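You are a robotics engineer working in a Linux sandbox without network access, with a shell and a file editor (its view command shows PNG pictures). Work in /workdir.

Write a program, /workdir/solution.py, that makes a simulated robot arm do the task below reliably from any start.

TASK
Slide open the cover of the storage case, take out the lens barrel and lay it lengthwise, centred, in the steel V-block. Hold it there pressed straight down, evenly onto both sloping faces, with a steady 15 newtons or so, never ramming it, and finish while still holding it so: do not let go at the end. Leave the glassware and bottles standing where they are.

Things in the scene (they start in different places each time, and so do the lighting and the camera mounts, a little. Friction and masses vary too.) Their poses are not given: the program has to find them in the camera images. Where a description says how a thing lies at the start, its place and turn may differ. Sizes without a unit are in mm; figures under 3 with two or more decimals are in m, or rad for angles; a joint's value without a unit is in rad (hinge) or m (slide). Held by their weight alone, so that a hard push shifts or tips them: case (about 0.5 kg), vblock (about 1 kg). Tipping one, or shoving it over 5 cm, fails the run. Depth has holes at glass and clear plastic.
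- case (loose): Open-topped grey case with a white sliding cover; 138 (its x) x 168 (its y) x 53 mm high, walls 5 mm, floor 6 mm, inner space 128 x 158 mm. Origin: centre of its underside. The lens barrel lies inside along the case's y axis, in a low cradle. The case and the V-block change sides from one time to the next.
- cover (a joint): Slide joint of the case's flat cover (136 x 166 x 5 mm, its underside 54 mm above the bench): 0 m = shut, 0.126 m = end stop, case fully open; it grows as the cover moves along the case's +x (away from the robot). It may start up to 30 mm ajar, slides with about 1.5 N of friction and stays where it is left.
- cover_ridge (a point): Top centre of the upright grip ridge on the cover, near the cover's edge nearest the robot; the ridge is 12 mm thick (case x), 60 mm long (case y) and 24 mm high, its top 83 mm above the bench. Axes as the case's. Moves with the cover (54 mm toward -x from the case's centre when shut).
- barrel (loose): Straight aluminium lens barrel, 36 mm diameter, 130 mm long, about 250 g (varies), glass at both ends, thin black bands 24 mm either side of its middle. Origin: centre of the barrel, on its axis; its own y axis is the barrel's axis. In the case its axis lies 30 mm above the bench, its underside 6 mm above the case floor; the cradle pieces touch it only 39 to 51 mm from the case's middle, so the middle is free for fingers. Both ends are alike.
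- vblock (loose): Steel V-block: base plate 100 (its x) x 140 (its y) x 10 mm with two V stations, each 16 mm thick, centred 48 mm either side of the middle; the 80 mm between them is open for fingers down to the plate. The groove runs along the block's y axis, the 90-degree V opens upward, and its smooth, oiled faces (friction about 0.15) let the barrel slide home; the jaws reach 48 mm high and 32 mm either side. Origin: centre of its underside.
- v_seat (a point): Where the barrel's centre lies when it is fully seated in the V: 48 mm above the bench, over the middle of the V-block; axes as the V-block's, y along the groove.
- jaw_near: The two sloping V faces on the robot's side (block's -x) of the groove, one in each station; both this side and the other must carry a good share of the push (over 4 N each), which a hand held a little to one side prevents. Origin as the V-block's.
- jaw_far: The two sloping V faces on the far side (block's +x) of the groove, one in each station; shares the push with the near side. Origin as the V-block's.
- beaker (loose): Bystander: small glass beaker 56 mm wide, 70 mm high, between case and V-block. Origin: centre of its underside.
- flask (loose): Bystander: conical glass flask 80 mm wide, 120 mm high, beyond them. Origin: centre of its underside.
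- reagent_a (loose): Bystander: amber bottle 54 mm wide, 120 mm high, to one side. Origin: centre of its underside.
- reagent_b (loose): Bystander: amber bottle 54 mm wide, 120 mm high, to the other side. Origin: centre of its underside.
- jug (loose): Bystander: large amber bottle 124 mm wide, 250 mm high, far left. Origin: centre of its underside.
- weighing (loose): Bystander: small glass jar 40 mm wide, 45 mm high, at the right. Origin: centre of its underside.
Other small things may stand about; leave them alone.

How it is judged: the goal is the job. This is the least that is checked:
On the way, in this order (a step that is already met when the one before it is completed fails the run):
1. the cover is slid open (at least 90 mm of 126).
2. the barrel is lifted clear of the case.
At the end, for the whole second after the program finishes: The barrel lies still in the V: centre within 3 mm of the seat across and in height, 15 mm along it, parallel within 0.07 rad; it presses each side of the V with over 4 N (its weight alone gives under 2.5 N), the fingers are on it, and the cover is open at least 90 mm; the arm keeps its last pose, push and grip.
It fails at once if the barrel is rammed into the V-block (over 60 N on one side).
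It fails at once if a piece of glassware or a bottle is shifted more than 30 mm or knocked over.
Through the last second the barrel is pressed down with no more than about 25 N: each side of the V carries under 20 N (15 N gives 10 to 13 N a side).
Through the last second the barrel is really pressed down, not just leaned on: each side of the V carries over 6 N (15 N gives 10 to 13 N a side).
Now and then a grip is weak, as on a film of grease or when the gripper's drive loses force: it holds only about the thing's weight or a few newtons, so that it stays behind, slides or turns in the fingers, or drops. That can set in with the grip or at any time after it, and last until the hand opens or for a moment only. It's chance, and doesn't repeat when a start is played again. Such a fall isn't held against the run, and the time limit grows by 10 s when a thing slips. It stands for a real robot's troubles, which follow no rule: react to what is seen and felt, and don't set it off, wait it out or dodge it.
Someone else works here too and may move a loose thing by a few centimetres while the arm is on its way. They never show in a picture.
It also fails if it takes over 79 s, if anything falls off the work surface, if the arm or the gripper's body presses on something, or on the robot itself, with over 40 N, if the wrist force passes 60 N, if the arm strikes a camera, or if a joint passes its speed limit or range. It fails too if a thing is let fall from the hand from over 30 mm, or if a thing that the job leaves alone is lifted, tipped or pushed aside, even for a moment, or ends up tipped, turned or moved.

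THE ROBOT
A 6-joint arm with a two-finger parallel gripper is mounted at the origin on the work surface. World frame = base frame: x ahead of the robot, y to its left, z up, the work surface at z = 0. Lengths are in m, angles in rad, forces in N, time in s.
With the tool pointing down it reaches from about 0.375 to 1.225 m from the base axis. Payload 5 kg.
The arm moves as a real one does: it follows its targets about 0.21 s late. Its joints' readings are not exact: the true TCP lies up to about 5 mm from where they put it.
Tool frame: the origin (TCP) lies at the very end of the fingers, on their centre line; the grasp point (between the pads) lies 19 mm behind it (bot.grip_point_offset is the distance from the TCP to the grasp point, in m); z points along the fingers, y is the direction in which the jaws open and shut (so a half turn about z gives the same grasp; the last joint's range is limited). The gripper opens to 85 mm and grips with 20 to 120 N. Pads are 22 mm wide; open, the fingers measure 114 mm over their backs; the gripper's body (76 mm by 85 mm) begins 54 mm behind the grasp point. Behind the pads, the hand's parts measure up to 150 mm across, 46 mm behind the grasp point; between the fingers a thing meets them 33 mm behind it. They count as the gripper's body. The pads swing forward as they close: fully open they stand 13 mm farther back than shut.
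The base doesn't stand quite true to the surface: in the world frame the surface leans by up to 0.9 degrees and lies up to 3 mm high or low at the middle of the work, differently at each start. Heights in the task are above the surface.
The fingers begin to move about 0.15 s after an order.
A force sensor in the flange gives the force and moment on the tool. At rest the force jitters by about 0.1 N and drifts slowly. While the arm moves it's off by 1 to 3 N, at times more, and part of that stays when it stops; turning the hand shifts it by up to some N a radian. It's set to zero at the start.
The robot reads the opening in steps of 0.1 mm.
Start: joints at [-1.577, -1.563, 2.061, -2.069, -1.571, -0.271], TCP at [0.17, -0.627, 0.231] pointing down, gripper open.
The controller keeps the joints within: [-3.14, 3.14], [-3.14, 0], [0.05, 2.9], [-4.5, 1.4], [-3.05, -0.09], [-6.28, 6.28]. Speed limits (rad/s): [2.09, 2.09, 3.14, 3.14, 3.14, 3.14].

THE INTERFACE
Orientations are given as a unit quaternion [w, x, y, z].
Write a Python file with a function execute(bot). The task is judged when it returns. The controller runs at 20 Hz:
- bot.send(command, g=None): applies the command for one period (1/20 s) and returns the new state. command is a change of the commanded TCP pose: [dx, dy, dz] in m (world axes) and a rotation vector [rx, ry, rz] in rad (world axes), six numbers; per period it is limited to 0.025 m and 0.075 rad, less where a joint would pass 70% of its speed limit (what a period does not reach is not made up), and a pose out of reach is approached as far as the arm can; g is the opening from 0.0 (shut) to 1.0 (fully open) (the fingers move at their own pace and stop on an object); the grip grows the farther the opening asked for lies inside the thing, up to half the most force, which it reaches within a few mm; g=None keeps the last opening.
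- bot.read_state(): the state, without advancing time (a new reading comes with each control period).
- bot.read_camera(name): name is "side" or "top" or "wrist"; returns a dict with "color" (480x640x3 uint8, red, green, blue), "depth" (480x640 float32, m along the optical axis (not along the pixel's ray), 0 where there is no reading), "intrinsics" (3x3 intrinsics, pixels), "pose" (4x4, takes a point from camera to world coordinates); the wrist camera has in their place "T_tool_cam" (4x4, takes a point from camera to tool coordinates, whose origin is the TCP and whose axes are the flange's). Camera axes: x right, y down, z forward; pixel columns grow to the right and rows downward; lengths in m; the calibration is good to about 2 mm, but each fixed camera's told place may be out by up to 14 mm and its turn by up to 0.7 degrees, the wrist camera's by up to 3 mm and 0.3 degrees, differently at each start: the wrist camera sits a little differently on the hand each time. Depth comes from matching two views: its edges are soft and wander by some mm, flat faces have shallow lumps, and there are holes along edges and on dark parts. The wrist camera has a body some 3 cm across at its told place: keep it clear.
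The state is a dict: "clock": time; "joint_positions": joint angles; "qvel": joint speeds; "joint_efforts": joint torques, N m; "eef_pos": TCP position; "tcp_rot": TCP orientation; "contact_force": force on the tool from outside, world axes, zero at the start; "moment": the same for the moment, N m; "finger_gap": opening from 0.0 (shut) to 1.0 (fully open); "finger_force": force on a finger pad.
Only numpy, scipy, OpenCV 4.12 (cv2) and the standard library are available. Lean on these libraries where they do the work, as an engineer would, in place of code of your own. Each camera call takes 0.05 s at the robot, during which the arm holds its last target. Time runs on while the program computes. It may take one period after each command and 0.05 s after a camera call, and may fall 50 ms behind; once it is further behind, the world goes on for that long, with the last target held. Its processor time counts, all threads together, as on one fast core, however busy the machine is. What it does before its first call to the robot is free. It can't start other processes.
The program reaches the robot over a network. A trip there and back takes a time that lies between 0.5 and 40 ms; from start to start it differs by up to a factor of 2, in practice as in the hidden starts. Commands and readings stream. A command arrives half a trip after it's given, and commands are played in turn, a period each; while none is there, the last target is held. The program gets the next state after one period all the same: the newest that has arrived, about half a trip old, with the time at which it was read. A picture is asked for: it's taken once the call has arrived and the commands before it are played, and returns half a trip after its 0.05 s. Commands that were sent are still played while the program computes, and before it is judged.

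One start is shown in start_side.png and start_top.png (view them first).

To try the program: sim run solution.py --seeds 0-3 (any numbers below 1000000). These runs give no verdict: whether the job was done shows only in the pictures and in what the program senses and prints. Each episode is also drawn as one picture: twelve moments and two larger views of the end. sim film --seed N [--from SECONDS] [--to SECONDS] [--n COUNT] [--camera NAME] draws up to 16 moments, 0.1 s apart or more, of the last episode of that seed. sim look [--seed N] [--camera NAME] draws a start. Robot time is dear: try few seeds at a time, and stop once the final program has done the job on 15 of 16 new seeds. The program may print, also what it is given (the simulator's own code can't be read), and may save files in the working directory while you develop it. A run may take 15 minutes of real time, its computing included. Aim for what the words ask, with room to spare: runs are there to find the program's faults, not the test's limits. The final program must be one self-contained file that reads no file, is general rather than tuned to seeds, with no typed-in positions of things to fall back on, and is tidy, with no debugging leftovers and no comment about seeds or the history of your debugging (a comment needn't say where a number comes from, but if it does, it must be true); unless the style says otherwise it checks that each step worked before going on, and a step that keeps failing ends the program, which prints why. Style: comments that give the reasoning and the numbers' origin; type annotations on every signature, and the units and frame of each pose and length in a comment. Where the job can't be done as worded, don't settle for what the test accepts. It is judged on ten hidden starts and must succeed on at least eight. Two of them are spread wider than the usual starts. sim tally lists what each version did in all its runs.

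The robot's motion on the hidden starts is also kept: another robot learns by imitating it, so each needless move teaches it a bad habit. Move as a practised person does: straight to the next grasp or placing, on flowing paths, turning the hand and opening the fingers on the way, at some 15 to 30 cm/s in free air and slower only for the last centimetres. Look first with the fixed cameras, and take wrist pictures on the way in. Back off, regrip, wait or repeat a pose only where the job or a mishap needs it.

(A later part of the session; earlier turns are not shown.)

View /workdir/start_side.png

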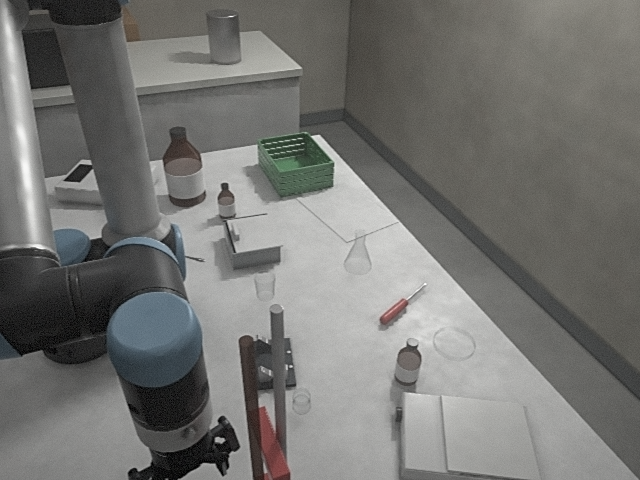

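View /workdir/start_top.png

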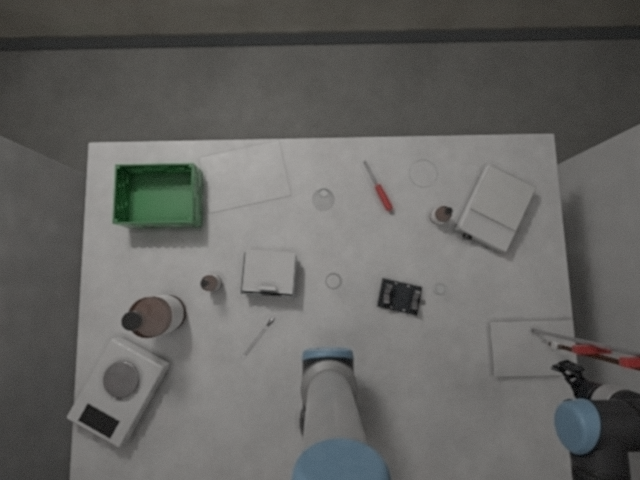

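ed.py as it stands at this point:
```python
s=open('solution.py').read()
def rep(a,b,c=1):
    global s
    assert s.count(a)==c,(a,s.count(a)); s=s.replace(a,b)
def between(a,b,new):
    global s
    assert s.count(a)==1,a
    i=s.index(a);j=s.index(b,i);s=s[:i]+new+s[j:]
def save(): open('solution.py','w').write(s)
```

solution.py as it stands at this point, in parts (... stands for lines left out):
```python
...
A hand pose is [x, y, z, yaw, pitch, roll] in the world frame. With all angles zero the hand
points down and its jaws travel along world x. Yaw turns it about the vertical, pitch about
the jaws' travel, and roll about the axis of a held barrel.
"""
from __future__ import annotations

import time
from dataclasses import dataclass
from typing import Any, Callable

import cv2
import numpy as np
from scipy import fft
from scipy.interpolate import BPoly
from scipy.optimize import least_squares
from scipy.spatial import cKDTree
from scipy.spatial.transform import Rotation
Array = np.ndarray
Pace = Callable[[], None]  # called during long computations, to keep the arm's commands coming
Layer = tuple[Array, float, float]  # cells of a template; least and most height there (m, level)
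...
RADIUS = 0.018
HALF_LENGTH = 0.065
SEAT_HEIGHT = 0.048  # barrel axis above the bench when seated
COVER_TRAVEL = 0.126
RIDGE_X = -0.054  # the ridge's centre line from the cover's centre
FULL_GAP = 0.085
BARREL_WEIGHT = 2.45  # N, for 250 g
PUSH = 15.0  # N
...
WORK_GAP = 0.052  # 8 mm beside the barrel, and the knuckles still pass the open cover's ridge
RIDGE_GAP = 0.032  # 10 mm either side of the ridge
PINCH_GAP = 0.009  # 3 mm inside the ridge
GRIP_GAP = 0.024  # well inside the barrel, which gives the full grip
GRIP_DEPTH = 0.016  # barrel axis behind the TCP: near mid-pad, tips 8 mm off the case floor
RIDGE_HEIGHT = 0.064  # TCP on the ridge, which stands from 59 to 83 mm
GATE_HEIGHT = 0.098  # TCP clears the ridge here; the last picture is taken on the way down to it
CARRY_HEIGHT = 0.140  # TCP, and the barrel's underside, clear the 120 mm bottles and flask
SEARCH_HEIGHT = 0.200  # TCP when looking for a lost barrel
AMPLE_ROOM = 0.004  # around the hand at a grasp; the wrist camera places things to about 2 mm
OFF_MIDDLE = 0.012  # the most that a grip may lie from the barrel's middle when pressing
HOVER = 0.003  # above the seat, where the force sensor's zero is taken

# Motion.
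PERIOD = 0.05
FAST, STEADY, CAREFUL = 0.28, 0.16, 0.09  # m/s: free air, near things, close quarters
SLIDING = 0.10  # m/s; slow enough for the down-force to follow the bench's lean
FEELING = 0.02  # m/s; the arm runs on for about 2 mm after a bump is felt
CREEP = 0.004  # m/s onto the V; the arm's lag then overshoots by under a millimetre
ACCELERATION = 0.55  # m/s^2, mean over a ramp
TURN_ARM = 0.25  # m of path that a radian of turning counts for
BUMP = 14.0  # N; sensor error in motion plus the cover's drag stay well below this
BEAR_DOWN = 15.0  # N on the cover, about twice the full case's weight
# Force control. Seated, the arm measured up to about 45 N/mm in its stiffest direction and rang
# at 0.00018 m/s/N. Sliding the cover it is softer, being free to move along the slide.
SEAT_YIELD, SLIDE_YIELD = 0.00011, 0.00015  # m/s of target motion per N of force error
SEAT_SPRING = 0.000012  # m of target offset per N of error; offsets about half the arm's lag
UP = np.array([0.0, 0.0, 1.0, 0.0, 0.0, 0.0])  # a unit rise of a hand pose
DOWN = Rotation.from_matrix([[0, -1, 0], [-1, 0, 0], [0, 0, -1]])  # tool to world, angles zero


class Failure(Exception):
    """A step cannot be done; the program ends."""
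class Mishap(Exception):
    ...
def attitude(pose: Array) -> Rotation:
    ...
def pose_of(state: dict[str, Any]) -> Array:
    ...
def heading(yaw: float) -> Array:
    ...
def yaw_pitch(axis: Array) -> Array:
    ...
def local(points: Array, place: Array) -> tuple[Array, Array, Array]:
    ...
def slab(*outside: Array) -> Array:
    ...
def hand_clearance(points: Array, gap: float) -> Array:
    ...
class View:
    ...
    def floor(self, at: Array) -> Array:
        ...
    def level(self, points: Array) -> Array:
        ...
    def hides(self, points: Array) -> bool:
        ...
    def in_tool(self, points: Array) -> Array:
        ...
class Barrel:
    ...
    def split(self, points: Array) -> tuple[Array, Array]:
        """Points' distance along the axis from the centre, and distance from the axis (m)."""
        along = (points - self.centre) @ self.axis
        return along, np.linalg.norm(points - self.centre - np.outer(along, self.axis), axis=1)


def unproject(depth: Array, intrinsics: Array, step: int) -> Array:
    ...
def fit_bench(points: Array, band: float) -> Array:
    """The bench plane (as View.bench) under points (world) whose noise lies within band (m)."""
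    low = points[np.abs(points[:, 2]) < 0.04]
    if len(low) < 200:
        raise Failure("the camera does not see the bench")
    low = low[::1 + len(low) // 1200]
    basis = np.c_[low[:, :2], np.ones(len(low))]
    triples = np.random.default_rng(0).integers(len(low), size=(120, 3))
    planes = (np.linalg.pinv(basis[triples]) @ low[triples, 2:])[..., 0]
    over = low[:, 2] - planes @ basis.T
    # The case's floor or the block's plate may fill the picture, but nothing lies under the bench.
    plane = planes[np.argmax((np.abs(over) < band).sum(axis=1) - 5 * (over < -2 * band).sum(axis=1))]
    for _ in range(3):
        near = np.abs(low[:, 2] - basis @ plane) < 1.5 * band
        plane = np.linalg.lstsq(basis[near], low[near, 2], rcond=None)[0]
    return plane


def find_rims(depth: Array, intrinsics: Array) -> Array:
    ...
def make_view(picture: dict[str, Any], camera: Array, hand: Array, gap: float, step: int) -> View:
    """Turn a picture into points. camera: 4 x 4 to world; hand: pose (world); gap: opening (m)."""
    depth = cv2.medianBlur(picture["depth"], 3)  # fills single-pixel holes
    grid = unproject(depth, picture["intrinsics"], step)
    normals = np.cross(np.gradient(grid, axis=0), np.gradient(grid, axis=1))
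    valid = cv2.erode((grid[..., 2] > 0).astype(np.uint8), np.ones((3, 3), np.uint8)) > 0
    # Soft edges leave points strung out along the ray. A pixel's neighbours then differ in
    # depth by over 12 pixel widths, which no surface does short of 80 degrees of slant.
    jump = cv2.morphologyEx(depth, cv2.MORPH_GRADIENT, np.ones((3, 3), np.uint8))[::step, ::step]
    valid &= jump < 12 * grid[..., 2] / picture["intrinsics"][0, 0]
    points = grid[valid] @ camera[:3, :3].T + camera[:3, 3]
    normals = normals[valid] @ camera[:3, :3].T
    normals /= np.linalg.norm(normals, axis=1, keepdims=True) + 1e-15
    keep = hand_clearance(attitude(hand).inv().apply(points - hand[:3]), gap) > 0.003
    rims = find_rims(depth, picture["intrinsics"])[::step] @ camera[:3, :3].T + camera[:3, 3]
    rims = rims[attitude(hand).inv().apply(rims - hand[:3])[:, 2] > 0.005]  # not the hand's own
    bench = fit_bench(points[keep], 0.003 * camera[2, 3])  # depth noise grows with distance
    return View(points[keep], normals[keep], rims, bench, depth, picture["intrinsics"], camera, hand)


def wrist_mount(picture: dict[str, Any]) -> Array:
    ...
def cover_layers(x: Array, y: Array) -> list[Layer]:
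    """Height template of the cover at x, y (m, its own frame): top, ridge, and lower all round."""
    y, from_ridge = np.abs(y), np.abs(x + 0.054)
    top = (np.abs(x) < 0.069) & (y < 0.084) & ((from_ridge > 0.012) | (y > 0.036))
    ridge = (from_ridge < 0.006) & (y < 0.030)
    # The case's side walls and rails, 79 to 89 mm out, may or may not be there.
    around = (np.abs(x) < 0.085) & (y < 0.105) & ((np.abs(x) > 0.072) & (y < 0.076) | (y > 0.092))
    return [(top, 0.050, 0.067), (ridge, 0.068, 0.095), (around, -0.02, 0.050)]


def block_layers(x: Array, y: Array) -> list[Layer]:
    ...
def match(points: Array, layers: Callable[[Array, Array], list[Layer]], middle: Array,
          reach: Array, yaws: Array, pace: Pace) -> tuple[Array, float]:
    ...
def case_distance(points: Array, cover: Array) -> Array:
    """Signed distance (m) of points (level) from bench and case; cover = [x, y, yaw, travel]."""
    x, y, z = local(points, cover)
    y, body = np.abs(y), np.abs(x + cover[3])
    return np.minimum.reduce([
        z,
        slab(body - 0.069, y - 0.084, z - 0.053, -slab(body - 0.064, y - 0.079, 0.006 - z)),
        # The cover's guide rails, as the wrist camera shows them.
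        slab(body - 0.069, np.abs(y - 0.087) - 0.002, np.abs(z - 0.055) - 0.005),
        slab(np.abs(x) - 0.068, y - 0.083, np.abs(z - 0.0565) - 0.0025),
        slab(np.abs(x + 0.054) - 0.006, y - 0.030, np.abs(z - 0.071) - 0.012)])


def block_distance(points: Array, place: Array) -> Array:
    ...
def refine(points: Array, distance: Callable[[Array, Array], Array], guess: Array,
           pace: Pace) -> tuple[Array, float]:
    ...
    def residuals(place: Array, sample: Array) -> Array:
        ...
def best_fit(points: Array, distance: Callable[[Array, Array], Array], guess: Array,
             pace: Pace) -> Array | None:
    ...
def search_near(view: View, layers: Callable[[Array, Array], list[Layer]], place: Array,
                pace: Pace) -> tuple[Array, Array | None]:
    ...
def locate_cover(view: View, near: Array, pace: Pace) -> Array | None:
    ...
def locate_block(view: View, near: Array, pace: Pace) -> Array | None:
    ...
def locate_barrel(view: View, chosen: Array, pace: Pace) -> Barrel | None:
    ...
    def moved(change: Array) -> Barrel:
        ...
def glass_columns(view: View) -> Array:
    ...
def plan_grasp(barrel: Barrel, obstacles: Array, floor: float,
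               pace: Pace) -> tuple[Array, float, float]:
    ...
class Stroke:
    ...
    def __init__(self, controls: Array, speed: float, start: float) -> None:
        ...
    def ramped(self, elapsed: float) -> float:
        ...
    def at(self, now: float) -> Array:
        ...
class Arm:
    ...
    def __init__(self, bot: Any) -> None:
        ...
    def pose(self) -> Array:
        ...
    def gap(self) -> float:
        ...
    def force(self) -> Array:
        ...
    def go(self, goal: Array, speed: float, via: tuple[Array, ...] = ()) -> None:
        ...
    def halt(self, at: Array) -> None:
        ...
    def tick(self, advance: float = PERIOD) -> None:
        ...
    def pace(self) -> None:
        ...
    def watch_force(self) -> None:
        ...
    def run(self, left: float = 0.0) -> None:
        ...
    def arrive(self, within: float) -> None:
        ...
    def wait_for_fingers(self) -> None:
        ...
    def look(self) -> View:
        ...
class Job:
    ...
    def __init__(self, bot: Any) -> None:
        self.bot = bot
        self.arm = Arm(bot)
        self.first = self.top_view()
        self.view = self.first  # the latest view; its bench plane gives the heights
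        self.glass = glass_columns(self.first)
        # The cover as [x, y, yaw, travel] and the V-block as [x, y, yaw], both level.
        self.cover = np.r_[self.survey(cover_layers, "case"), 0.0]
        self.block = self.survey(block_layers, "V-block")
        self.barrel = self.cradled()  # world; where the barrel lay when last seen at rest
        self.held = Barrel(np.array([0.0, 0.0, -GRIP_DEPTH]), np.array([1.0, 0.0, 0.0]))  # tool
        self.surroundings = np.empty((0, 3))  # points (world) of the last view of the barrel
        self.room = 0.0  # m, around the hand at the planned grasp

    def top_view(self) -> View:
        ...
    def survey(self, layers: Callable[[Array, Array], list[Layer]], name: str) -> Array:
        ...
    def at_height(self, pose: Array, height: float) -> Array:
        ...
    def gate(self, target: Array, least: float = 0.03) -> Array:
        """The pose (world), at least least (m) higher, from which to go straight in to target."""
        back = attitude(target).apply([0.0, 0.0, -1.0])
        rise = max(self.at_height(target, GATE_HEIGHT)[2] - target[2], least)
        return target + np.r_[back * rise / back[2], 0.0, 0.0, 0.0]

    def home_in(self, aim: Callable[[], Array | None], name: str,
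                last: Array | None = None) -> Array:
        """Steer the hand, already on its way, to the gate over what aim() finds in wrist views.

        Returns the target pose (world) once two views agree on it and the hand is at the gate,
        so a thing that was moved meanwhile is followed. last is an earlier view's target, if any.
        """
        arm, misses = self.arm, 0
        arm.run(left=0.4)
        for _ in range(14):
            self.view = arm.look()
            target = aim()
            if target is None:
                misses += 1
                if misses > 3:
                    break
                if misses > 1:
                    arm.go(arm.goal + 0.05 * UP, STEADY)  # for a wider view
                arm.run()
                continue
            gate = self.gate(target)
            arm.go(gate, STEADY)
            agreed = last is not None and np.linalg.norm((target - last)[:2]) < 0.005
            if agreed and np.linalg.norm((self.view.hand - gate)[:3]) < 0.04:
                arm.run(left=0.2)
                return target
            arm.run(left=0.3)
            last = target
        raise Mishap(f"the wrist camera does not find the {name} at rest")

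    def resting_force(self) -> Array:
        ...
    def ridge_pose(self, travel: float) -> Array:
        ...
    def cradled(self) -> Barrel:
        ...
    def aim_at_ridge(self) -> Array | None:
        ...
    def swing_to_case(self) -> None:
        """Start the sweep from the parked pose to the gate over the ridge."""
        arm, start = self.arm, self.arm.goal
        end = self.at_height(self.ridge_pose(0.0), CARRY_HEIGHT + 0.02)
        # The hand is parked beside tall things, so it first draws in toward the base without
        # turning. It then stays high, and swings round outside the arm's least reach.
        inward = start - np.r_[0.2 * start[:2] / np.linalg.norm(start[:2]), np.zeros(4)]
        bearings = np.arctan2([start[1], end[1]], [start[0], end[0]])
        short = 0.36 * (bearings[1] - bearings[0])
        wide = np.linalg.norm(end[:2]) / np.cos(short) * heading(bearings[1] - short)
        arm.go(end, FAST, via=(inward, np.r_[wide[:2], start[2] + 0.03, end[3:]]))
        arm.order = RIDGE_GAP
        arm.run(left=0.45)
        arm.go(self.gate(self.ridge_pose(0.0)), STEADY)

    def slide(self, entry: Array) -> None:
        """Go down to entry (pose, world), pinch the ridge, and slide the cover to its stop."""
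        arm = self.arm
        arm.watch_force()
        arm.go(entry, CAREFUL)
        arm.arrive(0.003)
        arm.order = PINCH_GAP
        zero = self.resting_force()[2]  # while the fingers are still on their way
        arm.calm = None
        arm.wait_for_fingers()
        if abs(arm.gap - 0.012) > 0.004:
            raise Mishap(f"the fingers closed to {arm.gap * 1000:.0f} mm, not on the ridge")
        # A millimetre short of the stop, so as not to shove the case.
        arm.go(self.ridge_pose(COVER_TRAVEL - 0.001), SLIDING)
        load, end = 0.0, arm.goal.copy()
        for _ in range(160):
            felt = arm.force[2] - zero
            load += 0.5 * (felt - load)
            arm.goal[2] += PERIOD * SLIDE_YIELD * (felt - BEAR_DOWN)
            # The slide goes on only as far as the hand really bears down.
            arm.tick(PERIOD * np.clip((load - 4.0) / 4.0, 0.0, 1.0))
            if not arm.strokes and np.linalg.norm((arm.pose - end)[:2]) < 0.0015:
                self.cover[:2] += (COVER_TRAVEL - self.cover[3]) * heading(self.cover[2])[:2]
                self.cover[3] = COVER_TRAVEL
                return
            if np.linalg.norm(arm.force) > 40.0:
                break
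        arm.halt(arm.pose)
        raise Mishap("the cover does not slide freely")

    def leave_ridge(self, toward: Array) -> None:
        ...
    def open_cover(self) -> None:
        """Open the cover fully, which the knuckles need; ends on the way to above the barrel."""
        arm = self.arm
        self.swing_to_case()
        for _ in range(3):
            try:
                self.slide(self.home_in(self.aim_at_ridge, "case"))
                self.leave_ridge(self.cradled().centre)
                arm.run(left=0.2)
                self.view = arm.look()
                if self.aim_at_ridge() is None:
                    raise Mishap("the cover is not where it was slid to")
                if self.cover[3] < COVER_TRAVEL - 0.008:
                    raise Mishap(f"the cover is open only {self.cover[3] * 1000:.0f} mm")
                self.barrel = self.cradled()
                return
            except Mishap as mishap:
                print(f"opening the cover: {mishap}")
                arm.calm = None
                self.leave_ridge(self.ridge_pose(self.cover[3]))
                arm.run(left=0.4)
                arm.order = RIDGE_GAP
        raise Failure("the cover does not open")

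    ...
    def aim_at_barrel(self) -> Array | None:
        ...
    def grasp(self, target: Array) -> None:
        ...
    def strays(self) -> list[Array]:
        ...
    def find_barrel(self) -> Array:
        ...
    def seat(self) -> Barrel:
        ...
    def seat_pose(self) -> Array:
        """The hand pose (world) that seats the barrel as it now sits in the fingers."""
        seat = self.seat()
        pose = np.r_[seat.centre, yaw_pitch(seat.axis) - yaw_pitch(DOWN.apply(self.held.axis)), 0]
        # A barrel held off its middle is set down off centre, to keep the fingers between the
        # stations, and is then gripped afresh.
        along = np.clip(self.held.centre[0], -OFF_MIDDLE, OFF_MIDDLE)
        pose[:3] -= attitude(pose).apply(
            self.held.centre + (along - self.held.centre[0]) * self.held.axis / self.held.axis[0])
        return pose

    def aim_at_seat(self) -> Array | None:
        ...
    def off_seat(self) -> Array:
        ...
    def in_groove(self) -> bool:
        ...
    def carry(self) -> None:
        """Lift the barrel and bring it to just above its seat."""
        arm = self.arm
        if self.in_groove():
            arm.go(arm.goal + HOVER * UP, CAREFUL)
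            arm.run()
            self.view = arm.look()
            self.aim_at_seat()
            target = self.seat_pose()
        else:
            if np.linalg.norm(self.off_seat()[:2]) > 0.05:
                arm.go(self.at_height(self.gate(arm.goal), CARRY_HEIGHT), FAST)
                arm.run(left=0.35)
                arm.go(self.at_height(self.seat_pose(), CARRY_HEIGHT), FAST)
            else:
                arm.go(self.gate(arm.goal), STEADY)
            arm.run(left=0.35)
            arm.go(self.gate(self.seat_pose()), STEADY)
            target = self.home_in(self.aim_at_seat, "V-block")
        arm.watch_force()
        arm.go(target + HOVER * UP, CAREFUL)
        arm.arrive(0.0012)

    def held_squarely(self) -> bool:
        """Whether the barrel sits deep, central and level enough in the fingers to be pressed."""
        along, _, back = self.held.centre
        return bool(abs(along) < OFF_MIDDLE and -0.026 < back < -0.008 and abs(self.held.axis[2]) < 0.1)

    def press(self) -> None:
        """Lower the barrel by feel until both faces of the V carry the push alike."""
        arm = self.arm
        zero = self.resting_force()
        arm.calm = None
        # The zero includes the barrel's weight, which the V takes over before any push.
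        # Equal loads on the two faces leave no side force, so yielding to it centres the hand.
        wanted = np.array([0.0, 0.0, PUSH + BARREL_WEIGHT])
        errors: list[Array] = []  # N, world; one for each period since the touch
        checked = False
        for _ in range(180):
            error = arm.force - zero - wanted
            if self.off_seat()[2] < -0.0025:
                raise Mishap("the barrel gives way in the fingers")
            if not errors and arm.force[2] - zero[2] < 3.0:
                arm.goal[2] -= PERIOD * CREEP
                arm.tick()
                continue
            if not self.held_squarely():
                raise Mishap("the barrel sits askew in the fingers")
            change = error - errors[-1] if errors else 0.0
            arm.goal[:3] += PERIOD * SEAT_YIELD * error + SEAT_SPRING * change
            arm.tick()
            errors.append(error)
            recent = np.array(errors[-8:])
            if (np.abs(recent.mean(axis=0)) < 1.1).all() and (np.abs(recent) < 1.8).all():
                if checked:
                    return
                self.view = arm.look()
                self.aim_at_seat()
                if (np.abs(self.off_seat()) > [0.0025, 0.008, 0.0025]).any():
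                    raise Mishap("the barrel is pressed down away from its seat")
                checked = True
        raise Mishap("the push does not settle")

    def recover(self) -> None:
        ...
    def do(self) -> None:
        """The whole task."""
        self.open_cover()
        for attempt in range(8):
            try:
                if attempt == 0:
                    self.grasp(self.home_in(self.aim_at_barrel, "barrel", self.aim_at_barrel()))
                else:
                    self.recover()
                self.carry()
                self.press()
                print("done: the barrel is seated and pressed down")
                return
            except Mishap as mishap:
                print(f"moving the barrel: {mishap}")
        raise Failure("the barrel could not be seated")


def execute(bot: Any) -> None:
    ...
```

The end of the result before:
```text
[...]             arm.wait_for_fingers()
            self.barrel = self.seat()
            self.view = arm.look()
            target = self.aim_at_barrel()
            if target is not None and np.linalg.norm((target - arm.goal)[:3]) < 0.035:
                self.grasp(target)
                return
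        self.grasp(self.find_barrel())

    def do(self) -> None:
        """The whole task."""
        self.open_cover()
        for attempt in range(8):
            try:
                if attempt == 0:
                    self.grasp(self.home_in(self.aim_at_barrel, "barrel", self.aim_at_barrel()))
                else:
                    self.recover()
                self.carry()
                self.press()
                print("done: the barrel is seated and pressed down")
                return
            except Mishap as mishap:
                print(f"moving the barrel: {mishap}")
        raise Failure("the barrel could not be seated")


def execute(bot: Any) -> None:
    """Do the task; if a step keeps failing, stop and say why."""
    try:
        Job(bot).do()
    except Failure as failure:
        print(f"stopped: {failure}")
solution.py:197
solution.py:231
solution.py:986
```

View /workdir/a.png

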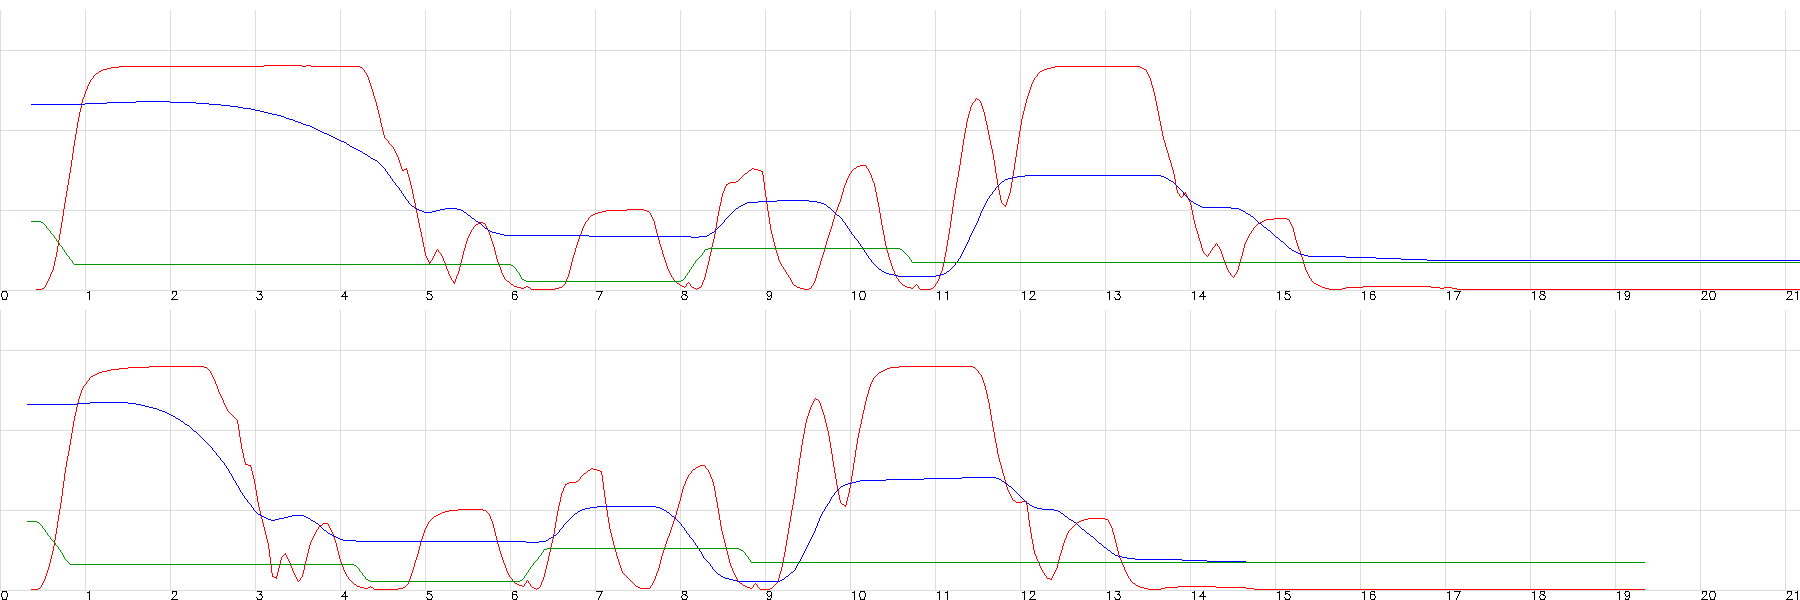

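```bash
cd /workdir; python3 - <<'E'
from ed import *
rep("import dataclass\n","import dataclass, replace\n")
rep("        self.view = self.first  # the latest view; its bench plane gives the heights\n",
"""        # The latest view, whose bench plane gives the heights. Until the wrist camera has seen
        # it, z = 0 is a better guess than the top camera's, whose place may be out by 14 mm.
        self.view = replace(self.first, bench=np.zeros(3))
""")
rep("        arm.go(self.gate(self.ridge_pose(0.0)), STEADY)\n","        arm.go(self.gate(self.ridge_pose(0.0)) + UNSEEN * UP, STEADY)\n")
rep("            arm.go(self.gate(self.seat_pose()), STEADY)\n","            arm.go(self.gate(self.seat_pose()) + UNSEEN * UP, STEADY)\n")
rep("CARRY_HEIGHT = 0.140","UNSEEN = 0.018  # added to that until the wrist camera has seen what is below\nCARRY_HEIGHT = 0.140")
rep('''                arm.run(left=0.2)
                return target
''','''                return target
''')
rep('''                arm.run(left=0.2)
                self.view = arm.look()
                if self.aim_at_ridge''','''                arm.run(left=0.35)
                self.view = arm.look()
                if self.aim_at_ridge''')
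rep('''        arm.run(left=0.4)
        for _ in range(14):''','''        if last is not None:
            arm.go(self.gate(last), STEADY)
        arm.run(left=0.4)
        for _ in range(14):''')
rep('''        arm.go(target + HOVER * UP, CAREFUL)
        arm.arrive(0.0012)
''','''        arm.go(target + HOVER * UP, CAREFUL)
        # If the pads lose half their 60 N, the barrel may slide lower than it was last seen.
        slack = False
        while arm.strokes:
            slack = slack or arm.state["finger_force"] < 30.0
            arm.tick(PERIOD * FEELING / CAREFUL if slack else PERIOD)
        arm.arrive(0.0012)
''')
rep('''        zero = self.resting_force()
        arm.calm = None
''','''        zero = self.resting_force()
        if zero[2] - arm.calm[2] > 4.5:  # more than the sensor's error in motion
            raise Mishap("the barrel touched down early")
        arm.calm = None
''')
rep('''        # A barrel held off its middle''','''        pose[4] = np.clip(pose[4], -0.5, 0.5)  # any steeper, and the hand would meet the block
        # A barrel held off its middle''')
rep('''        return bool(abs(along) < OFF_MIDDLE and -0.026 < back < -0.008 and abs(self.held.axis[2]) < 0.1)''',
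'''        tilt = abs(self.held.axis[2])
        return bool(abs(along) < OFF_MIDDLE and -0.026 < back < -0.008 and tilt < 0.1)''')
rep('''    plane = planes[np.argmax((np.abs(over) < band).sum(axis=1) - 5 * (over < -2 * band).sum(axis=1))]''',
'''    support = (np.abs(over) < band).sum(axis=1) - 5 * (over < -2 * band).sum(axis=1)
    plane = planes[np.argmax(support)]''')
rep('''    return View(points[keep], normals[keep], rims, bench, depth, picture["intrinsics"], camera, hand)''',
'''    return View(points[keep], normals[keep], rims, bench, depth, picture["intrinsics"],
                camera, hand)''')
rep('''                if checked:
                    return
''','''                if checked:
                    push = PUSH + recent[:, 2].mean()
                    side = recent.mean(axis=0) @ heading(self.block[2])
                    print(f"done: pressing with {push:.1f} N, side force {side:.1f} N, "
                          f"{np.round(self.off_seat() * 1000, 1)} mm off the seat")
                    return
''')
rep('''                print("done: the barrel is seated and pressed down")
''','')
rep("np.abs(x + 0.054)","np.abs(x - RIDGE_X)",2)
rep('''        """Points' distance along the axis from the centre, and distance from the axis (m)."""''','''        """Distances (m) of points, in the pose's frame, along the axis and out from it."""''')
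rep('''from which to go straight in to target."""''','''from which to go in to target (world)."""''')
rep("# m of target offset per N of error; offsets about half the arm's lag","# m of target offset per N of error; makes up half the arm's lag")
rep("  # N; sensor error in motion plus the cover's drag stay well below this","  # N; the sensor's error in motion stays well below this")
rep("SEARCH_HEIGHT = 0.200  # TCP when looking for a lost barrel\n","SEARCH_HEIGHT = 0.200  # TCP when looking for a lost barrel\n\n# Margins (m).\n")
save()
E
awk 'length>100{print FILENAME":"FNR}' solution.py; wc -l solution.py; sed -n 298,765p solution.py
```

```bash
cd /workdir; cat solution.py tail.py > dev.py; sim run dev.py --seeds 13-16 | grep -v drawn
```

```text
1086 solution.py
        if scores[peak] > best_score:
            best = np.r_[middle + (np.array(peak) + half - size) * cell, yaw]
            best_score = float(scores[peak])
        pace()
    return best, best_score


def case_distance(points: Array, cover: Array) -> Array:
    """Signed distance (m) of points (level) from bench and case; cover = [x, y, yaw, travel]."""
    x, y, z = local(points, cover)
    y, body = np.abs(y), np.abs(x + cover[3])
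    return np.minimum.reduce([
        z,
        slab(body - 0.069, y - 0.084, z - 0.053, -slab(body - 0.064, y - 0.079, 0.006 - z)),
        # The cover's guide rails, as the wrist camera shows them.
        slab(body - 0.069, np.abs(y - 0.087) - 0.002, np.abs(z - 0.055) - 0.005),
        slab(np.abs(x) - 0.068, y - 0.083, np.abs(z - 0.0565) - 0.0025),
        slab(np.abs(x - RIDGE_X) - 0.006, y - 0.030, np.abs(z - 0.071) - 0.012)])


def block_distance(points: Array, place: Array) -> Array:
    """Signed distance (m) of points (level) from bench and V-block at place = [x, y, yaw]."""
    x, y, z = local(points, place)
    x, y = np.abs(x), np.abs(y)
    face = (z - x - SEAT_HEIGHT) / np.sqrt(2) + RADIUS  # one radius from the seated axis
    return np.minimum.reduce([z, slab(x - 0.050, y - 0.070, z - 0.010),
                              slab(x - 0.032, np.abs(y - 0.048) - 0.008, z - 0.048, face)])


def refine(points: Array, distance: Callable[[Array, Array], Array], guess: Array,
           pace: Pace) -> tuple[Array, float]:
    """Fit a shape's [x, y, yaw, ...] (level) to points (level); also the share that fit to 2 mm."""
    shifts = np.eye(len(guess))[:2] * 0.007
    scale = np.array([1.0, 1.0, 15.0, 1.0])[:len(guess)]  # a radian moves the edges by 1/15 m

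    def residuals(place: Array, sample: Array) -> Array:
        pace()
        return distance(sample, place)

    for noise in (0.004, 0.002, 0.001):
        # Only points near edges and on slopes tell anything about a shift.
        here = distance(points, guess)
        telling = sum(np.abs(distance(points, guess + shift) - here)
                      for shift in (*shifts, *-shifts))
        sample = points[(telling > 0.001) & (np.abs(here) < 0.008)]
        if len(sample) < 100:
            return guess, 0.0
        fit = least_squares(residuals, guess, args=(sample[::1 + len(sample) // 1200],),
                            loss="cauchy", f_scale=noise, x_scale=scale, ftol=1e-5, max_nfev=8)
        guess = fit.x
    return guess, float(np.mean(np.abs(fit.fun) < 0.002))


def best_fit(points: Array, distance: Callable[[Array, Array], Array], guess: Array,
             pace: Pace) -> Array | None:
    """As refine, but tries again from other yaws if the fit catches on the wrong edges."""
    best, best_share = None, 0.8
    for turn in (0.0, 0.06, -0.06):
        place, share = refine(points, distance, guess + turn * np.eye(len(guess))[2], pace)
        if share > best_share:
            best, best_share = place, share
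        if share > 0.96:
            break
    return best


def search_near(view: View, layers: Callable[[Array, Array], list[Layer]], place: Array,
                pace: Pace) -> tuple[Array, Array | None]:
    """Low points (level) near place = [x, y, yaw], and the template's place there, if found."""
    # Rim points, lowered a little, stand for the side faces that cannot be seen from above.
    points = view.level(np.vstack([view.points, view.rims - [0.0, 0.0, 0.002]]))
    points = points[(points[:, 2] < 0.09) & (np.abs(points[:, :2] - place[:2]) < 0.22).all(axis=1)]
    # The window covers the top camera's error and a shift of a few centimetres by someone else.
    found, score = match(points, layers, place[:2], np.full(2, 0.08),
                         place[2] + np.linspace(-0.36, 0.36, 13), pace)
    return points, found if score > 0.2 else None  # the hand may hide much of it


def locate_cover(view: View, near: Array, pace: Pace) -> Array | None:
    """The cover's centre, yaw and travel [x, y, yaw, travel] (level), searched around near."""
    points, place = search_near(view, cover_layers, near, pace)
    if place is None:
        return None
    x, y, _ = local(points, place)
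    points = points[(x > -0.21) & (x < 0.085) & (np.abs(y) < 0.105)]
    beside = points[local(points, place)[0] < -0.06]
    if len(beside) == 0:
        return None
    beside = beside[::1 + len(beside) // 1000]
    travels = np.arange(0.0, COVER_TRAVEL + 0.008, 0.004)
    # A shut case hides the bench beside it, so of travels that fit alike the least wins.
    misfit = [np.mean(np.abs(case_distance(beside, np.r_[place, travel])) > 0.004) + travel
              for travel in travels]
    pace()
    return best_fit(points, case_distance, np.r_[place, travels[np.argmin(misfit)]], pace)


def locate_block(view: View, near: Array, pace: Pace) -> Array | None:
    """The V-block's place [x, y, yaw] (level), searched around near."""
    points, place = search_near(view, block_layers, near, pace)
    if place is None:
        return None
    points = points[np.linalg.norm(points[:, :2] - place[:2], axis=1) < 0.11]
    return best_fit(points, block_distance, place, pace)


def locate_barrel(view: View, chosen: Array, pace: Pace) -> Barrel | None:
    """The barrel (world) among the chosen points (a mask) of a wrist view."""
    points, normals = view.points[chosen], view.normals[chosen]
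    thin = 1 + len(points) // 3000
    # One radius behind its surface, all the barrel's points crowd onto its axis.
    votes = (points - RADIUS * normals)[::thin]
    votes = votes[votes[:, 2] - view.floor(votes) > RADIUS - 0.006]
    if len(votes) < 60:
        return None
    spacing = cKDTree(votes).query(votes, k=[16])[0][:, 0]
    crowded = votes[np.argsort(spacing)[:max(60, len(votes) // 5)]]
    pace()
    best, most = None, 30
    for a, b in crowded[np.random.default_rng(0).integers(len(crowded), size=(120, 2))]:
        if 0.02 < np.linalg.norm(b - a) < 2 * HALF_LENGTH:
            line = Barrel((a + b) / 2, (b - a) / np.linalg.norm(b - a))
            along, off = line.split(votes)
            count = np.sum((off < 0.003) & (np.abs(along) < 0.1))
            if count > most:
                best, most = line, count
    if best is None:
        return None
    pace()
    along, off = best.split(points)
    skin = points[(np.abs(off - RADIUS) < 0.004) & (np.abs(along) < 2 * HALF_LENGTH)]
    sample = skin[::1 + len(skin) // 800]
    sideways = np.linalg.svd(best.axis[None])[2][1:]  # two directions square to the axis

    def moved(change: Array) -> Barrel:
        axis = best.axis + change[2:] @ sideways / HALF_LENGTH
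        return Barrel(best.centre + change[:2] @ sideways, axis / np.linalg.norm(axis))

    barrel = moved(least_squares(lambda change: moved(change).split(sample)[1] - RADIUS,
                                 np.zeros(4), loss="cauchy", f_scale=0.0007, ftol=1e-3,
                                 max_nfev=12).x)
    pace()
    # The true skin lies at the radius and faces away from the axis, all round its visible side.
    along, off = barrel.split(points)
    outward = (points - barrel.centre - np.outer(along, barrel.axis)) / off[:, None]
    on = (np.abs(off - RADIUS) < 0.0015) & (np.sum(outward * normals, axis=1) > 0.93)
    on &= np.abs(along) < 2 * HALF_LENGTH
    if on.sum() < 80 or np.linalg.norm(outward[on].mean(axis=0)) > 0.93:
        return None
    ends = np.percentile(along[on], [0.5, 99.5]) + [-0.002, 0.002]  # edge pixels were dropped
    if not 0.035 < ends[1] - ends[0] < 2 * HALF_LENGTH + 0.015:
        return None
    around = (off < RADIUS + 0.008) & (along > ends[0]) & (along < ends[1])
    if on.sum() < 0.7 * around.sum():  # a box's edge sticks out of the fitted cylinder
        return None
    # Where the skin stops in plain sight the barrel ends; elsewhere it may go on unseen.
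    crest = barrel.centre + RADIUS * outward[on].mean(axis=0)
    beyond = np.arange(0.002, 0.011, 0.002)
    plain = np.array([not view.hides(crest + np.outer(end + sign * beyond, barrel.axis))
                      for end, sign in zip(ends, (-1, 1))])
    middles = ends + [HALF_LENGTH, -HALF_LENGTH]
    if plain.all() and abs(middles[0] - middles[1]) > 0.025:
        return None
    middle = middles[plain].mean() if plain.any() else ends.mean()
    return Barrel(barrel.centre + middle * barrel.axis, barrel.axis)


def glass_columns(view: View) -> Array:
    """Points (world) that stand in for glassware, which the top view shows as holes."""
    holes = (view.depth == 0).astype(np.uint8)
    _, labels, stats, _ = cv2.connectedComponentsWithStats(holes)
    width, height, area = stats[:, 2], stats[:, 3], stats[:, 4]
    # Compact blobs only; the holes along edges are long and thin.
    blobs = (np.minimum(width, height) > 9) & (area > 0.15 * width * height)
    rays = unproject(holes * blobs[labels], view.intrinsics, 1).reshape(-1, 3)
    rays = rays[rays[:, 2] > 0] @ view.camera[:3, :3].T
    eye = view.camera[:3, 3]
    feet = eye + rays * (0.035 - eye[2]) / rays[:, 2:]  # at half the beaker's height
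    return np.vstack([feet * [1, 1, 0] + [0, 0, z] for z in (0.02, 0.045, 0.07)])


def plan_grasp(barrel: Barrel, obstacles: Array, floor: float,
               pace: Pace) -> tuple[Array, float, float]:
    """Hand pose (world), opening (m) and room around the hand (m) for grasping the barrel.

    obstacles are points (world) and floor is the bench's world z. The plain grasp is square and
    central. If that is cramped, as after a fall, the hand may lean about the barrel, move along
    it, open less or reach less deep.
    """
    along, off = barrel.split(obstacles)
    own = (off < RADIUS + 0.004) & (np.abs(along) < HALF_LENGTH + 0.01)
    obstacles = obstacles[~own & (np.hypot(along, off) < 0.14) & (obstacles[:, 2] > floor + 0.003)]
    obstacles = obstacles[::1 + len(obstacles) // 5000]
    # Each departure from the plain grasp is priced in metres of room, at about a millimetre.
    options = sorted((abs(roll) * 0.005 + abs(shift) * 0.06 + (WORK_GAP - gap) * 0.2
                      + (GRIP_DEPTH - depth) * 0.3, roll, shift, gap, depth)
                     for roll in (0.0, -0.12, 0.12, -0.3, 0.3, -0.5, 0.5)
                     for shift in (0.0, -0.025, 0.025)
                     for gap in (WORK_GAP, 0.045) for depth in (GRIP_DEPTH, 0.011))
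    best, best_worth = None, -np.inf
    for cost, roll, shift, gap, depth in options:
        if best_worth >= AMPLE_ROOM - cost:
            break
        pose = np.r_[barrel.centre + shift * barrel.axis, yaw_pitch(barrel.axis), roll]
        turn = attitude(pose)
        pose[:3] += turn.apply([0.0, 0.0, depth])
        distances = np.sort(hand_clearance(turn.inv().apply(obstacles - pose[:3]), gap))
        # The lowest corner of a fingertip; the pads stand 3 mm back at these openings.
        tip = pose[2] + 0.003 - np.abs(turn.as_matrix()[2, :2]) @ [0.011, gap / 2 + 0.008]
        room = min(*distances[2:3], tip - floor - 0.002, AMPLE_ROOM)  # two points may be strays
        if room - cost > best_worth:
            best, best_worth = (pose, gap, float(room)), room - cost
        pace()
    return best


# ------------------------------------------------------------------------------------ motion

class Stroke:
    """A smooth displacement of the hand pose. Strokes add up, so overlapping ones blend."""

    def __init__(self, controls: Array, speed: float, start: float) -> None:
        """controls: Bezier points (world) relative to the first; speed in m/s; start in s."""
        self.path = BPoly(controls[:, None], [0.0, 1.0])(np.linspace(0.0, 1.0, 40))
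        steps = np.diff(self.path, axis=0)
        self.arc = np.r_[0.0, np.cumsum(np.maximum(
            np.linalg.norm(steps[:, :3], axis=1),
            TURN_ARM * np.linalg.norm(steps[:, 3:], axis=1)) + 1e-9)]
        self.ramp = max(min(speed / ACCELERATION, np.sqrt(self.arc[-1] / ACCELERATION)), 0.12)
        self.braking = max(self.arc[-1] / speed, self.ramp)  # s after the start
        self.start, self.end = start, start + self.braking + self.ramp

    def ramped(self, elapsed: float) -> float:
        """Distance covered (in s of full speed) by a start with a half-cosine speed ramp."""
        t = np.clip(elapsed, 0.0, self.ramp)
        return (t - self.ramp / np.pi * np.sin(np.pi * t / self.ramp)) / 2 + max(elapsed, t) - t

    def at(self, now: float) -> Array:
        """The displacement (world) at time now (s)."""
        elapsed = now - self.start
        share = (self.ramped(elapsed) - self.ramped(elapsed - self.braking)) / self.braking
        return np.array([np.interp(share * self.arc[-1], self.arc, part) for part in self.path.T])


class Arm:
    """Streams strokes to the robot, watches force and grip, and takes pictures under way."""

    def __init__(self, bot: Any) -> None:
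        self.bot = bot
        self.mount = wrist_mount(bot.read_camera("wrist"))  # 4 x 4, camera to tool
        self.state = bot.read_state()
        self.sent = pose_of(self.state)  # last commanded pose (world)
        self.goal = self.sent.copy()  # pose (world) at which the strokes will end
        self.strokes: list[Stroke] = []
        self.now = 0.0  # s, the strokes' clock
        self.order = FULL_GAP  # m, opening asked for
        self.holding = False  # whether fingers that close further mean a lost barrel
        self.calm: Array | None = None  # N, world: force against which bumps are felt, if any
        self.sent_at = time.process_time()

    @property
    def pose(self) -> Array:
        """The measured hand pose (world)."""
        return pose_of(self.state)

    @property
    def gap(self) -> float:
        """The measured opening (m)."""
        return self.state["finger_gap"] * FULL_GAP

    @property
    def force(self) -> Array:
        """The force on the tool (N, world)."""
        return np.array(self.state["contact_force"])

    def go(self, goal: Array, speed: float, via: tuple[Array, ...] = ()) -> None:
        """Start a stroke to goal (pose, world) at speed (m/s), bent toward the poses in via."""
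        self.strokes.append(Stroke(np.array([self.goal, *via, goal]) - self.goal, speed, self.now))
        self.goal = goal.copy()

    def halt(self, at: Array) -> None:
        """Drop all strokes and make at (pose, world) the target."""
        self.strokes, self.goal = [], at.copy()

    def tick(self, advance: float = PERIOD) -> None:
        """Send one command, advance (s) further along the strokes, and check the new state."""
        self.now += advance
        self.strokes = [stroke for stroke in self.strokes if stroke.end > self.now]
        step = self.goal + sum(s.at(self.now) - s.path[-1] for s in self.strokes) - self.sent
        # Stay inside the controller's limits per period, as it would not make up the excess.
        step /= max(1.0, np.linalg.norm(step[:3]) / 0.024, np.linalg.norm(step[3:]) / 0.065)
        turn = attitude(self.sent + step) * attitude(self.sent).inv()
        self.state = self.bot.send(np.r_[step[:3], turn.as_rotvec()], self.order / FULL_GAP)
        self.sent = self.sent + step
        self.sent_at = time.process_time()
        if self.holding and self.gap < 2 * RADIUS - 0.005:
            self.holding = False
            self.halt(self.sent)
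            raise Mishap("the barrel slipped out of the fingers")
        if self.calm is not None and np.linalg.norm(self.force - self.calm) > BUMP:
            self.calm = None
            self.halt(self.pose + 0.003 * UP)  # the target runs ahead of the arm: take it back
            raise Mishap("the hand met something")

    def pace(self) -> None:
        """Send the next command if computing has used up most of a period."""
        if time.process_time() - self.sent_at > 0.7 * PERIOD:
            self.tick()

    def watch_force(self) -> None:
        """From now on, treat a change of the force by more than BUMP as a mishap."""
        self.calm = self.force

    def run(self, left: float = 0.0) -> None:
        """Play the strokes until they have no more than left (s) to go."""
        while any(stroke.end - self.now > left for stroke in self.strokes):
            self.tick()

    def arrive(self, within: float) -> None:
        """Play the strokes out and let the lagging arm come within (m) of their end."""
        self.run()
        for _ in range(30):
            if np.linalg.norm(self.pose[:3] - self.goal[:3]) < within:
                return
            self.tick()
        self.sent = self.pose  # the controller cut some motion short
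        self.halt(self.sent)
        raise Mishap("the arm did not reach its target")

    def wait_for_fingers(self) -> None:
        """Wait until the fingers have reached the opening ordered, or stopped on something."""
        for count in range(30):
            before = self.gap
            self.tick()
            blocked = self.state["finger_force"] > 5.0 and self.order < self.gap
            # They start 0.15 s late, so standing still means nothing at first.
            if abs(self.gap - before) < 0.0005 and (blocked or count >= 5):
                return

    def look(self) -> View:
        """A wrist view, taken without stopping."""
        # The call holds the target for about 0.075 s; half is made up before it, half after.
        self.tick(PERIOD + 0.037)
        before = self.state
        picture = self.bot.read_camera("wrist")
        after = self.bot.read_state()
        self.tick(PERIOD + 0.037)
        # The picture is taken at the start of the camera's 0.05 s, which ends the call.
        share = max(0.0, 1.0 - PERIOD / max(after["clock"] - before["clock"], PERIOD))
        hand = pose_of(before) + share * (pose_of(after) - pose_of(before))
        tool = np.eye(4)
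        tool[:3, :3], tool[:3, 3] = attitude(hand).as_matrix(), hand[:3]
        view = make_view(picture, tool @ self.mount, hand, after["finger_gap"] * FULL_GAP, 3)
        self.pace()
        return view


# ----------------------------------------------------------------------------------- the job

class Job:
    """The steps of the task, and what is known of the scene."""

    def __init__(self, bot: Any) -> None:
        self.bot = bot
        self.arm = Arm(bot)
        self.first = self.top_view()
        # The latest view, whose bench plane gives the heights. Until the wrist camera has seen
        # it, z = 0 is a better guess than the top camera's, whose place may be out by 14 mm.
        self.view = replace(self.first, bench=np.zeros(3))
        self.glass = glass_columns(self.first)
        # The cover as [x, y, yaw, travel] and the V-block as [x, y, yaw], both level.
        self.cover = np.r_[self.survey(cover_layers, "case"), 0.0]
        self.block = self.survey(block_layers, "V-block")
        self.barrel = self.cradled()  # world; where the barrel lay when last seen at rest
        self.held = Barrel(np.array([0.0, 0.0, -GRIP_DEPTH]), np.array([1.0, 0.0, 0.0]))  # tool
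        self.surroundings = np.empty((0, 3))  # points (world) of the last view of the barrel
        self.room = 0.0  # m, around the hand at the planned grasp

    def top_view(self) -> View:
        """A view from the top camera."""
        picture = self.bot.read_camera("top")
        return make_view(picture, picture["pose"], self.arm.pose, self.arm.gap, 1)

    def survey(self, layers: Callable[[Array, Array], list[Layer]], name: str) -> Array:
        """A thing's place [x, y, yaw] (level) in the first view, anywhere ahead of the base."""
        place, score = match(self.first.level(self.first.points), layers, np.array([0.6, 0.0]),
                             np.array([0.35, 0.55]), np.linspace(-1.44, 1.44, 17), lambda: None)
        if score < 0.55:
            raise Failure(f"the top camera does not show the {name}")
        return place

    def at_height(self, pose: Array, height: float) -> Array:
        """The pose (world) moved to a height (m) above the bench."""
        return pose + (self.view.floor(pose) + height - pose[2]) * UP

    def gate(self, target: Array, least: float = 0.03) -> Array:
        """The pose (world), at least least (m) higher, from which to go in to target (world)."""
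        back = attitude(target).apply([0.0, 0.0, -1.0])
        rise = max(self.at_height(target, GATE_HEIGHT)[2] - target[2], least)
        return target + np.r_[back * rise / back[2], 0.0, 0.0, 0.0]

    def home_in(self, aim: Callable[[], Array | None], name: str,
                last: Array | None = None) -> Array:
        """Steer the hand, already on its way, to the gate over what aim() finds in wrist views.

        Returns the target pose (world) once two views agree on it and the hand is at the gate,
        so a thing that was moved meanwhile is followed. last is an earlier view's target, if any.
        """
        arm, misses = self.arm, 0
        if last is not None:
            arm.go(self.gate(last), STEADY)
        arm.run(left=0.4)
        for _ in range(14):
            self.view = arm.look()
            target = aim()
            if target is None:
                misses += 1
                if misses > 3:
                    break
                if misses > 1:
                    arm.go(arm.goal + 0.05 * UP, STEADY)  # for a wider view
                arm.run()
                continue
            gate = self.gate(target)
            arm.go(gate, STEADY)
            agreed = last is not None and np.linalg.norm((target - last)[:2]) < 0.005
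            if agreed and np.linalg.norm((self.view.hand - gate)[:3]) < 0.04:
                return target
            arm.run(left=0.3)
            last = target
        raise Mishap(f"the wrist camera does not find the {name} at rest")

    def resting_force(self) -> Array:
        """The force reading (N, world) over a few periods, as a zero: the sensor drifts."""
        readings = []
        for _ in range(4):
            self.arm.tick()
            readings.append(self.arm.force)
        return np.mean(readings, axis=0)

    # The cover. The case slides on the bench about as easily as the cover slides on the case,
    # so the hand pinches the ridge and bears down: the extra friction keeps the case in place.

    def ridge_pose(self, travel: float) -> Array:
        """Hand pose (world) on the ridge when the cover is at travel (m)."""
        x, y, yaw, now = self.cover
        ridge = [x, y, 0.0] + (RIDGE_X + travel - now) * heading(yaw)
        return self.at_height(np.r_[ridge, yaw, 0.0, 0.0], RIDGE_HEIGHT)

    def cradled(self) -> Barrel:
        """The barrel's pose (world) in its cradle, 30 mm up in the middle of the case."""
        middle = np.r_[self.cover[:2], 0.0] - self.cover[3] * heading(self.cover[2])
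        return Barrel(middle + [0.0, 0.0, self.view.floor(middle) + 0.030],
                      heading(self.cover[2] + np.pi / 2))

    def aim_at_ridge(self) -> Array | None:
        """Hand pose (world) astride the ridge, from the latest view."""
        cover = locate_cover(self.view, self.cover, self.arm.pace)
        if cover is None:
            return None
        self.cover = cover
        return self.ridge_pose(cover[3])

    def swing_to_case(self) -> None:
        """Start the sweep from the parked pose to the gate over the ridge."""
        arm, start = self.arm, self.arm.goal
        end = self.at_height(self.ridge_pose(0.0), CARRY_HEIGHT + 0.02)
        # The hand is parked beside tall things, so it first draws in toward the base without
```

```text
seed 13: ran (18.68 s, 0.21 s of it while the program computed)
  peaks (forces smoothed over 0.04 s; joint_speed as a share of its limit): {'wrist_N': 18.71, 'joint_speed': 0.31}; upsets: ['vblock was moved 32 mm at 10.4 s']
  printed:
    3.10 locate_cover [ 0.4708 -0.1123 -0.0635  0.0135]
    3.42 locate_cover [ 0.4707 -0.1122 -0.065   0.0133]
       zero [0.8744 1.2288 0.3269]
    6.17 slide -
    7.28 locate_cover [ 0.5825 -0.12   -0.0663  0.1248]
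    8.80 grasp -
    11.27 held [ 0.0003 -0.0001 -0.0153] [1.     0.0004 0.001 ] off [0.0134 0.0308 0.1004] 
    11.88 held [ 0.0004 -0.0001 -0.0153] [1.     0.0005 0.0009] off [0.0021 0.0089 0.0685] 
    12.98 carry -
       zero [ 1.0621  1.5787 -1.409 ]
    16.20 held [ 0.0004 -0.0001 -0.0154] [ 1.     -0.0011  0.0012] off [-0.0003 -0.0002 -0.0002] 
    done: pressing with 14.4 N, side force -1.0 N, [-0.3 -0.2 -0.2] mm off the seat
    16.25 press -
    END 16.25
    F [ 0.0556  1.665  15.5189 -0.0215  0.4624 -0.0419] [ 0.0332  1.636  15.8893 -0.0228  0.4926 -0.0436]
    d/r9063.pkl
seed 14: ran (19.43 s, 0.35 s of it while the program computed)
  peaks (forces smoothed over 0.04 s; joint_speed as a share of its limit): {'wrist_N': 15.96, 'joint_speed': 0.28}
  printed:
    2.59 locate_cover [ 0.4513 -0.269   0.2712  0.0212]
    2.96 locate_cover [ 0.4515 -0.2687  0.2706  0.0217]
       zero [-0.1647  0.1175 -0.8347]
    5.61 slide -
    6.62 locate_cover [ 0.5516 -0.2416  0.27    0.1196]
    8.19 grasp -
    10.91 held [-0.0002 -0.0002 -0.0152] [ 1.     -0.0006  0.0003] off [-0.0079  0.0034  0.1009] 
    11.38 held [-0.0001 -0.0001 -0.0152] [-1.      0.0015 -0.0006] off [-0.0009  0.0039  0.0702] 
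    12.47 carry -
       zero [ 0.4848  0.3485 -3.1801]
    16.89 held [-0.0001 -0.0001 -0.0153] [-1.      0.0018 -0.0019] off [-0.0007 -0.0001 -0.0003] 
    done: pressing with 14.2 N, side force -1.0 N, [-0.7 -0.1 -0.3] mm off the seat
    16.94 press -
    END 16.9417
    F [-0.3699  0.4637 13.8992  0.0248  0.091  -0.0106] [-0.4102  0.34   13.8135  0.0323  0.0908 -0.0088]
    d/r594.pkl
seed 15: ran (21.35 s, 0.35 s of it while the program computed)
  peaks (forces smoothed over 0.04 s; joint_speed as a share of its limit): {'wrist_N': 14.68, 'joint_speed': 0.3}
  printed:
    4.84 locate_cover [ 0.518   0.3032 -0.4428  0.028 ]
    5.22 locate_cover [ 0.5175  0.3031 -0.4459  0.0279]
       zero [ 0.3804 -0.7192  0.5015]
    7.87 slide -
    8.98 locate_cover [ 0.6053  0.2615 -0.4455  0.1251]
    10.55 grasp -
    13.72 held [ 0.0005 -0.0001 -0.0151] [1.     0.0006 0.0008] off [-0.0054  0.023   0.0991] 
    14.03 held [ 0.0005 -0.0001 -0.0151] [1.     0.0012 0.0014] off [-0.0022  0.0063  0.0764] 
    15.13 carry -
       zero [ 0.2336 -0.0338 -1.9553]
    18.85 held [ 0.0006 -0.     -0.0151] [ 1.     -0.0009  0.0036] off [-0.      0.     -0.0004] 
    done: pressing with 14.1 N, side force -1.1 N, [-0.   0.  -0.4] mm off the seat
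    18.90 press -
    END 18.9
    F [-0.7005  0.652  14.798   0.4134  0.147  -0.0355] [-0.6834  0.8199 14.9401  0.4212  0.1524 -0.0342]
    d/r585.pkl
seed 16: ran (19.91 s, 0.13 s of it while the program computed)
  peaks (forces smoothed over 0.04 s; joint_speed as a share of its limit): {'wrist_N': 22.11, 'joint_speed': 0.3}; upsets: ['vblock was moved 20 mm at 10.7 s']
  printed:
    2.82 locate_cover [ 0.5731 -0.2007  0.1042  0.0201]
    3.13 locate_cover [ 0.5742 -0.1989  0.1031  0.0207]
       zero [-0.8239 -0.3324  0.4513]
    5.83 slide -
    6.95 locate_cover [ 0.6778 -0.1887  0.1017  0.1246]
    8.52 grasp -
    11.53 held [-0.001  -0.0001 -0.0152] [-1.     -0.0001 -0.0005] off [-0.0261 -0.0113  0.1012] 
    12.05 held [-0.001  -0.0001 -0.0152] [1.     0.0008 0.0004] off [-0.0082  0.0011  0.0705] 
    13.15 carry -
       zero [ 0.2112 -0.5463 -1.4462]
    17.42 held [-0.001  -0.0001 -0.0153] [ 1.     -0.0016  0.0017] off [-0.0002  0.0001 -0.0003] 
    done: pressing with 14.4 N, side force -1.0 N, [-0.2  0.1 -0.3] mm off the seat
    17.47 press -
    END 17.4667
    F [-0.7415 -0.8913 15.523  -0.1861  0.0828  0.0443] [-0.3511 -0.8407 15.2079 -0.1811 -0.0161  0.0444]
    d/r7440.pkl
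4 run
```

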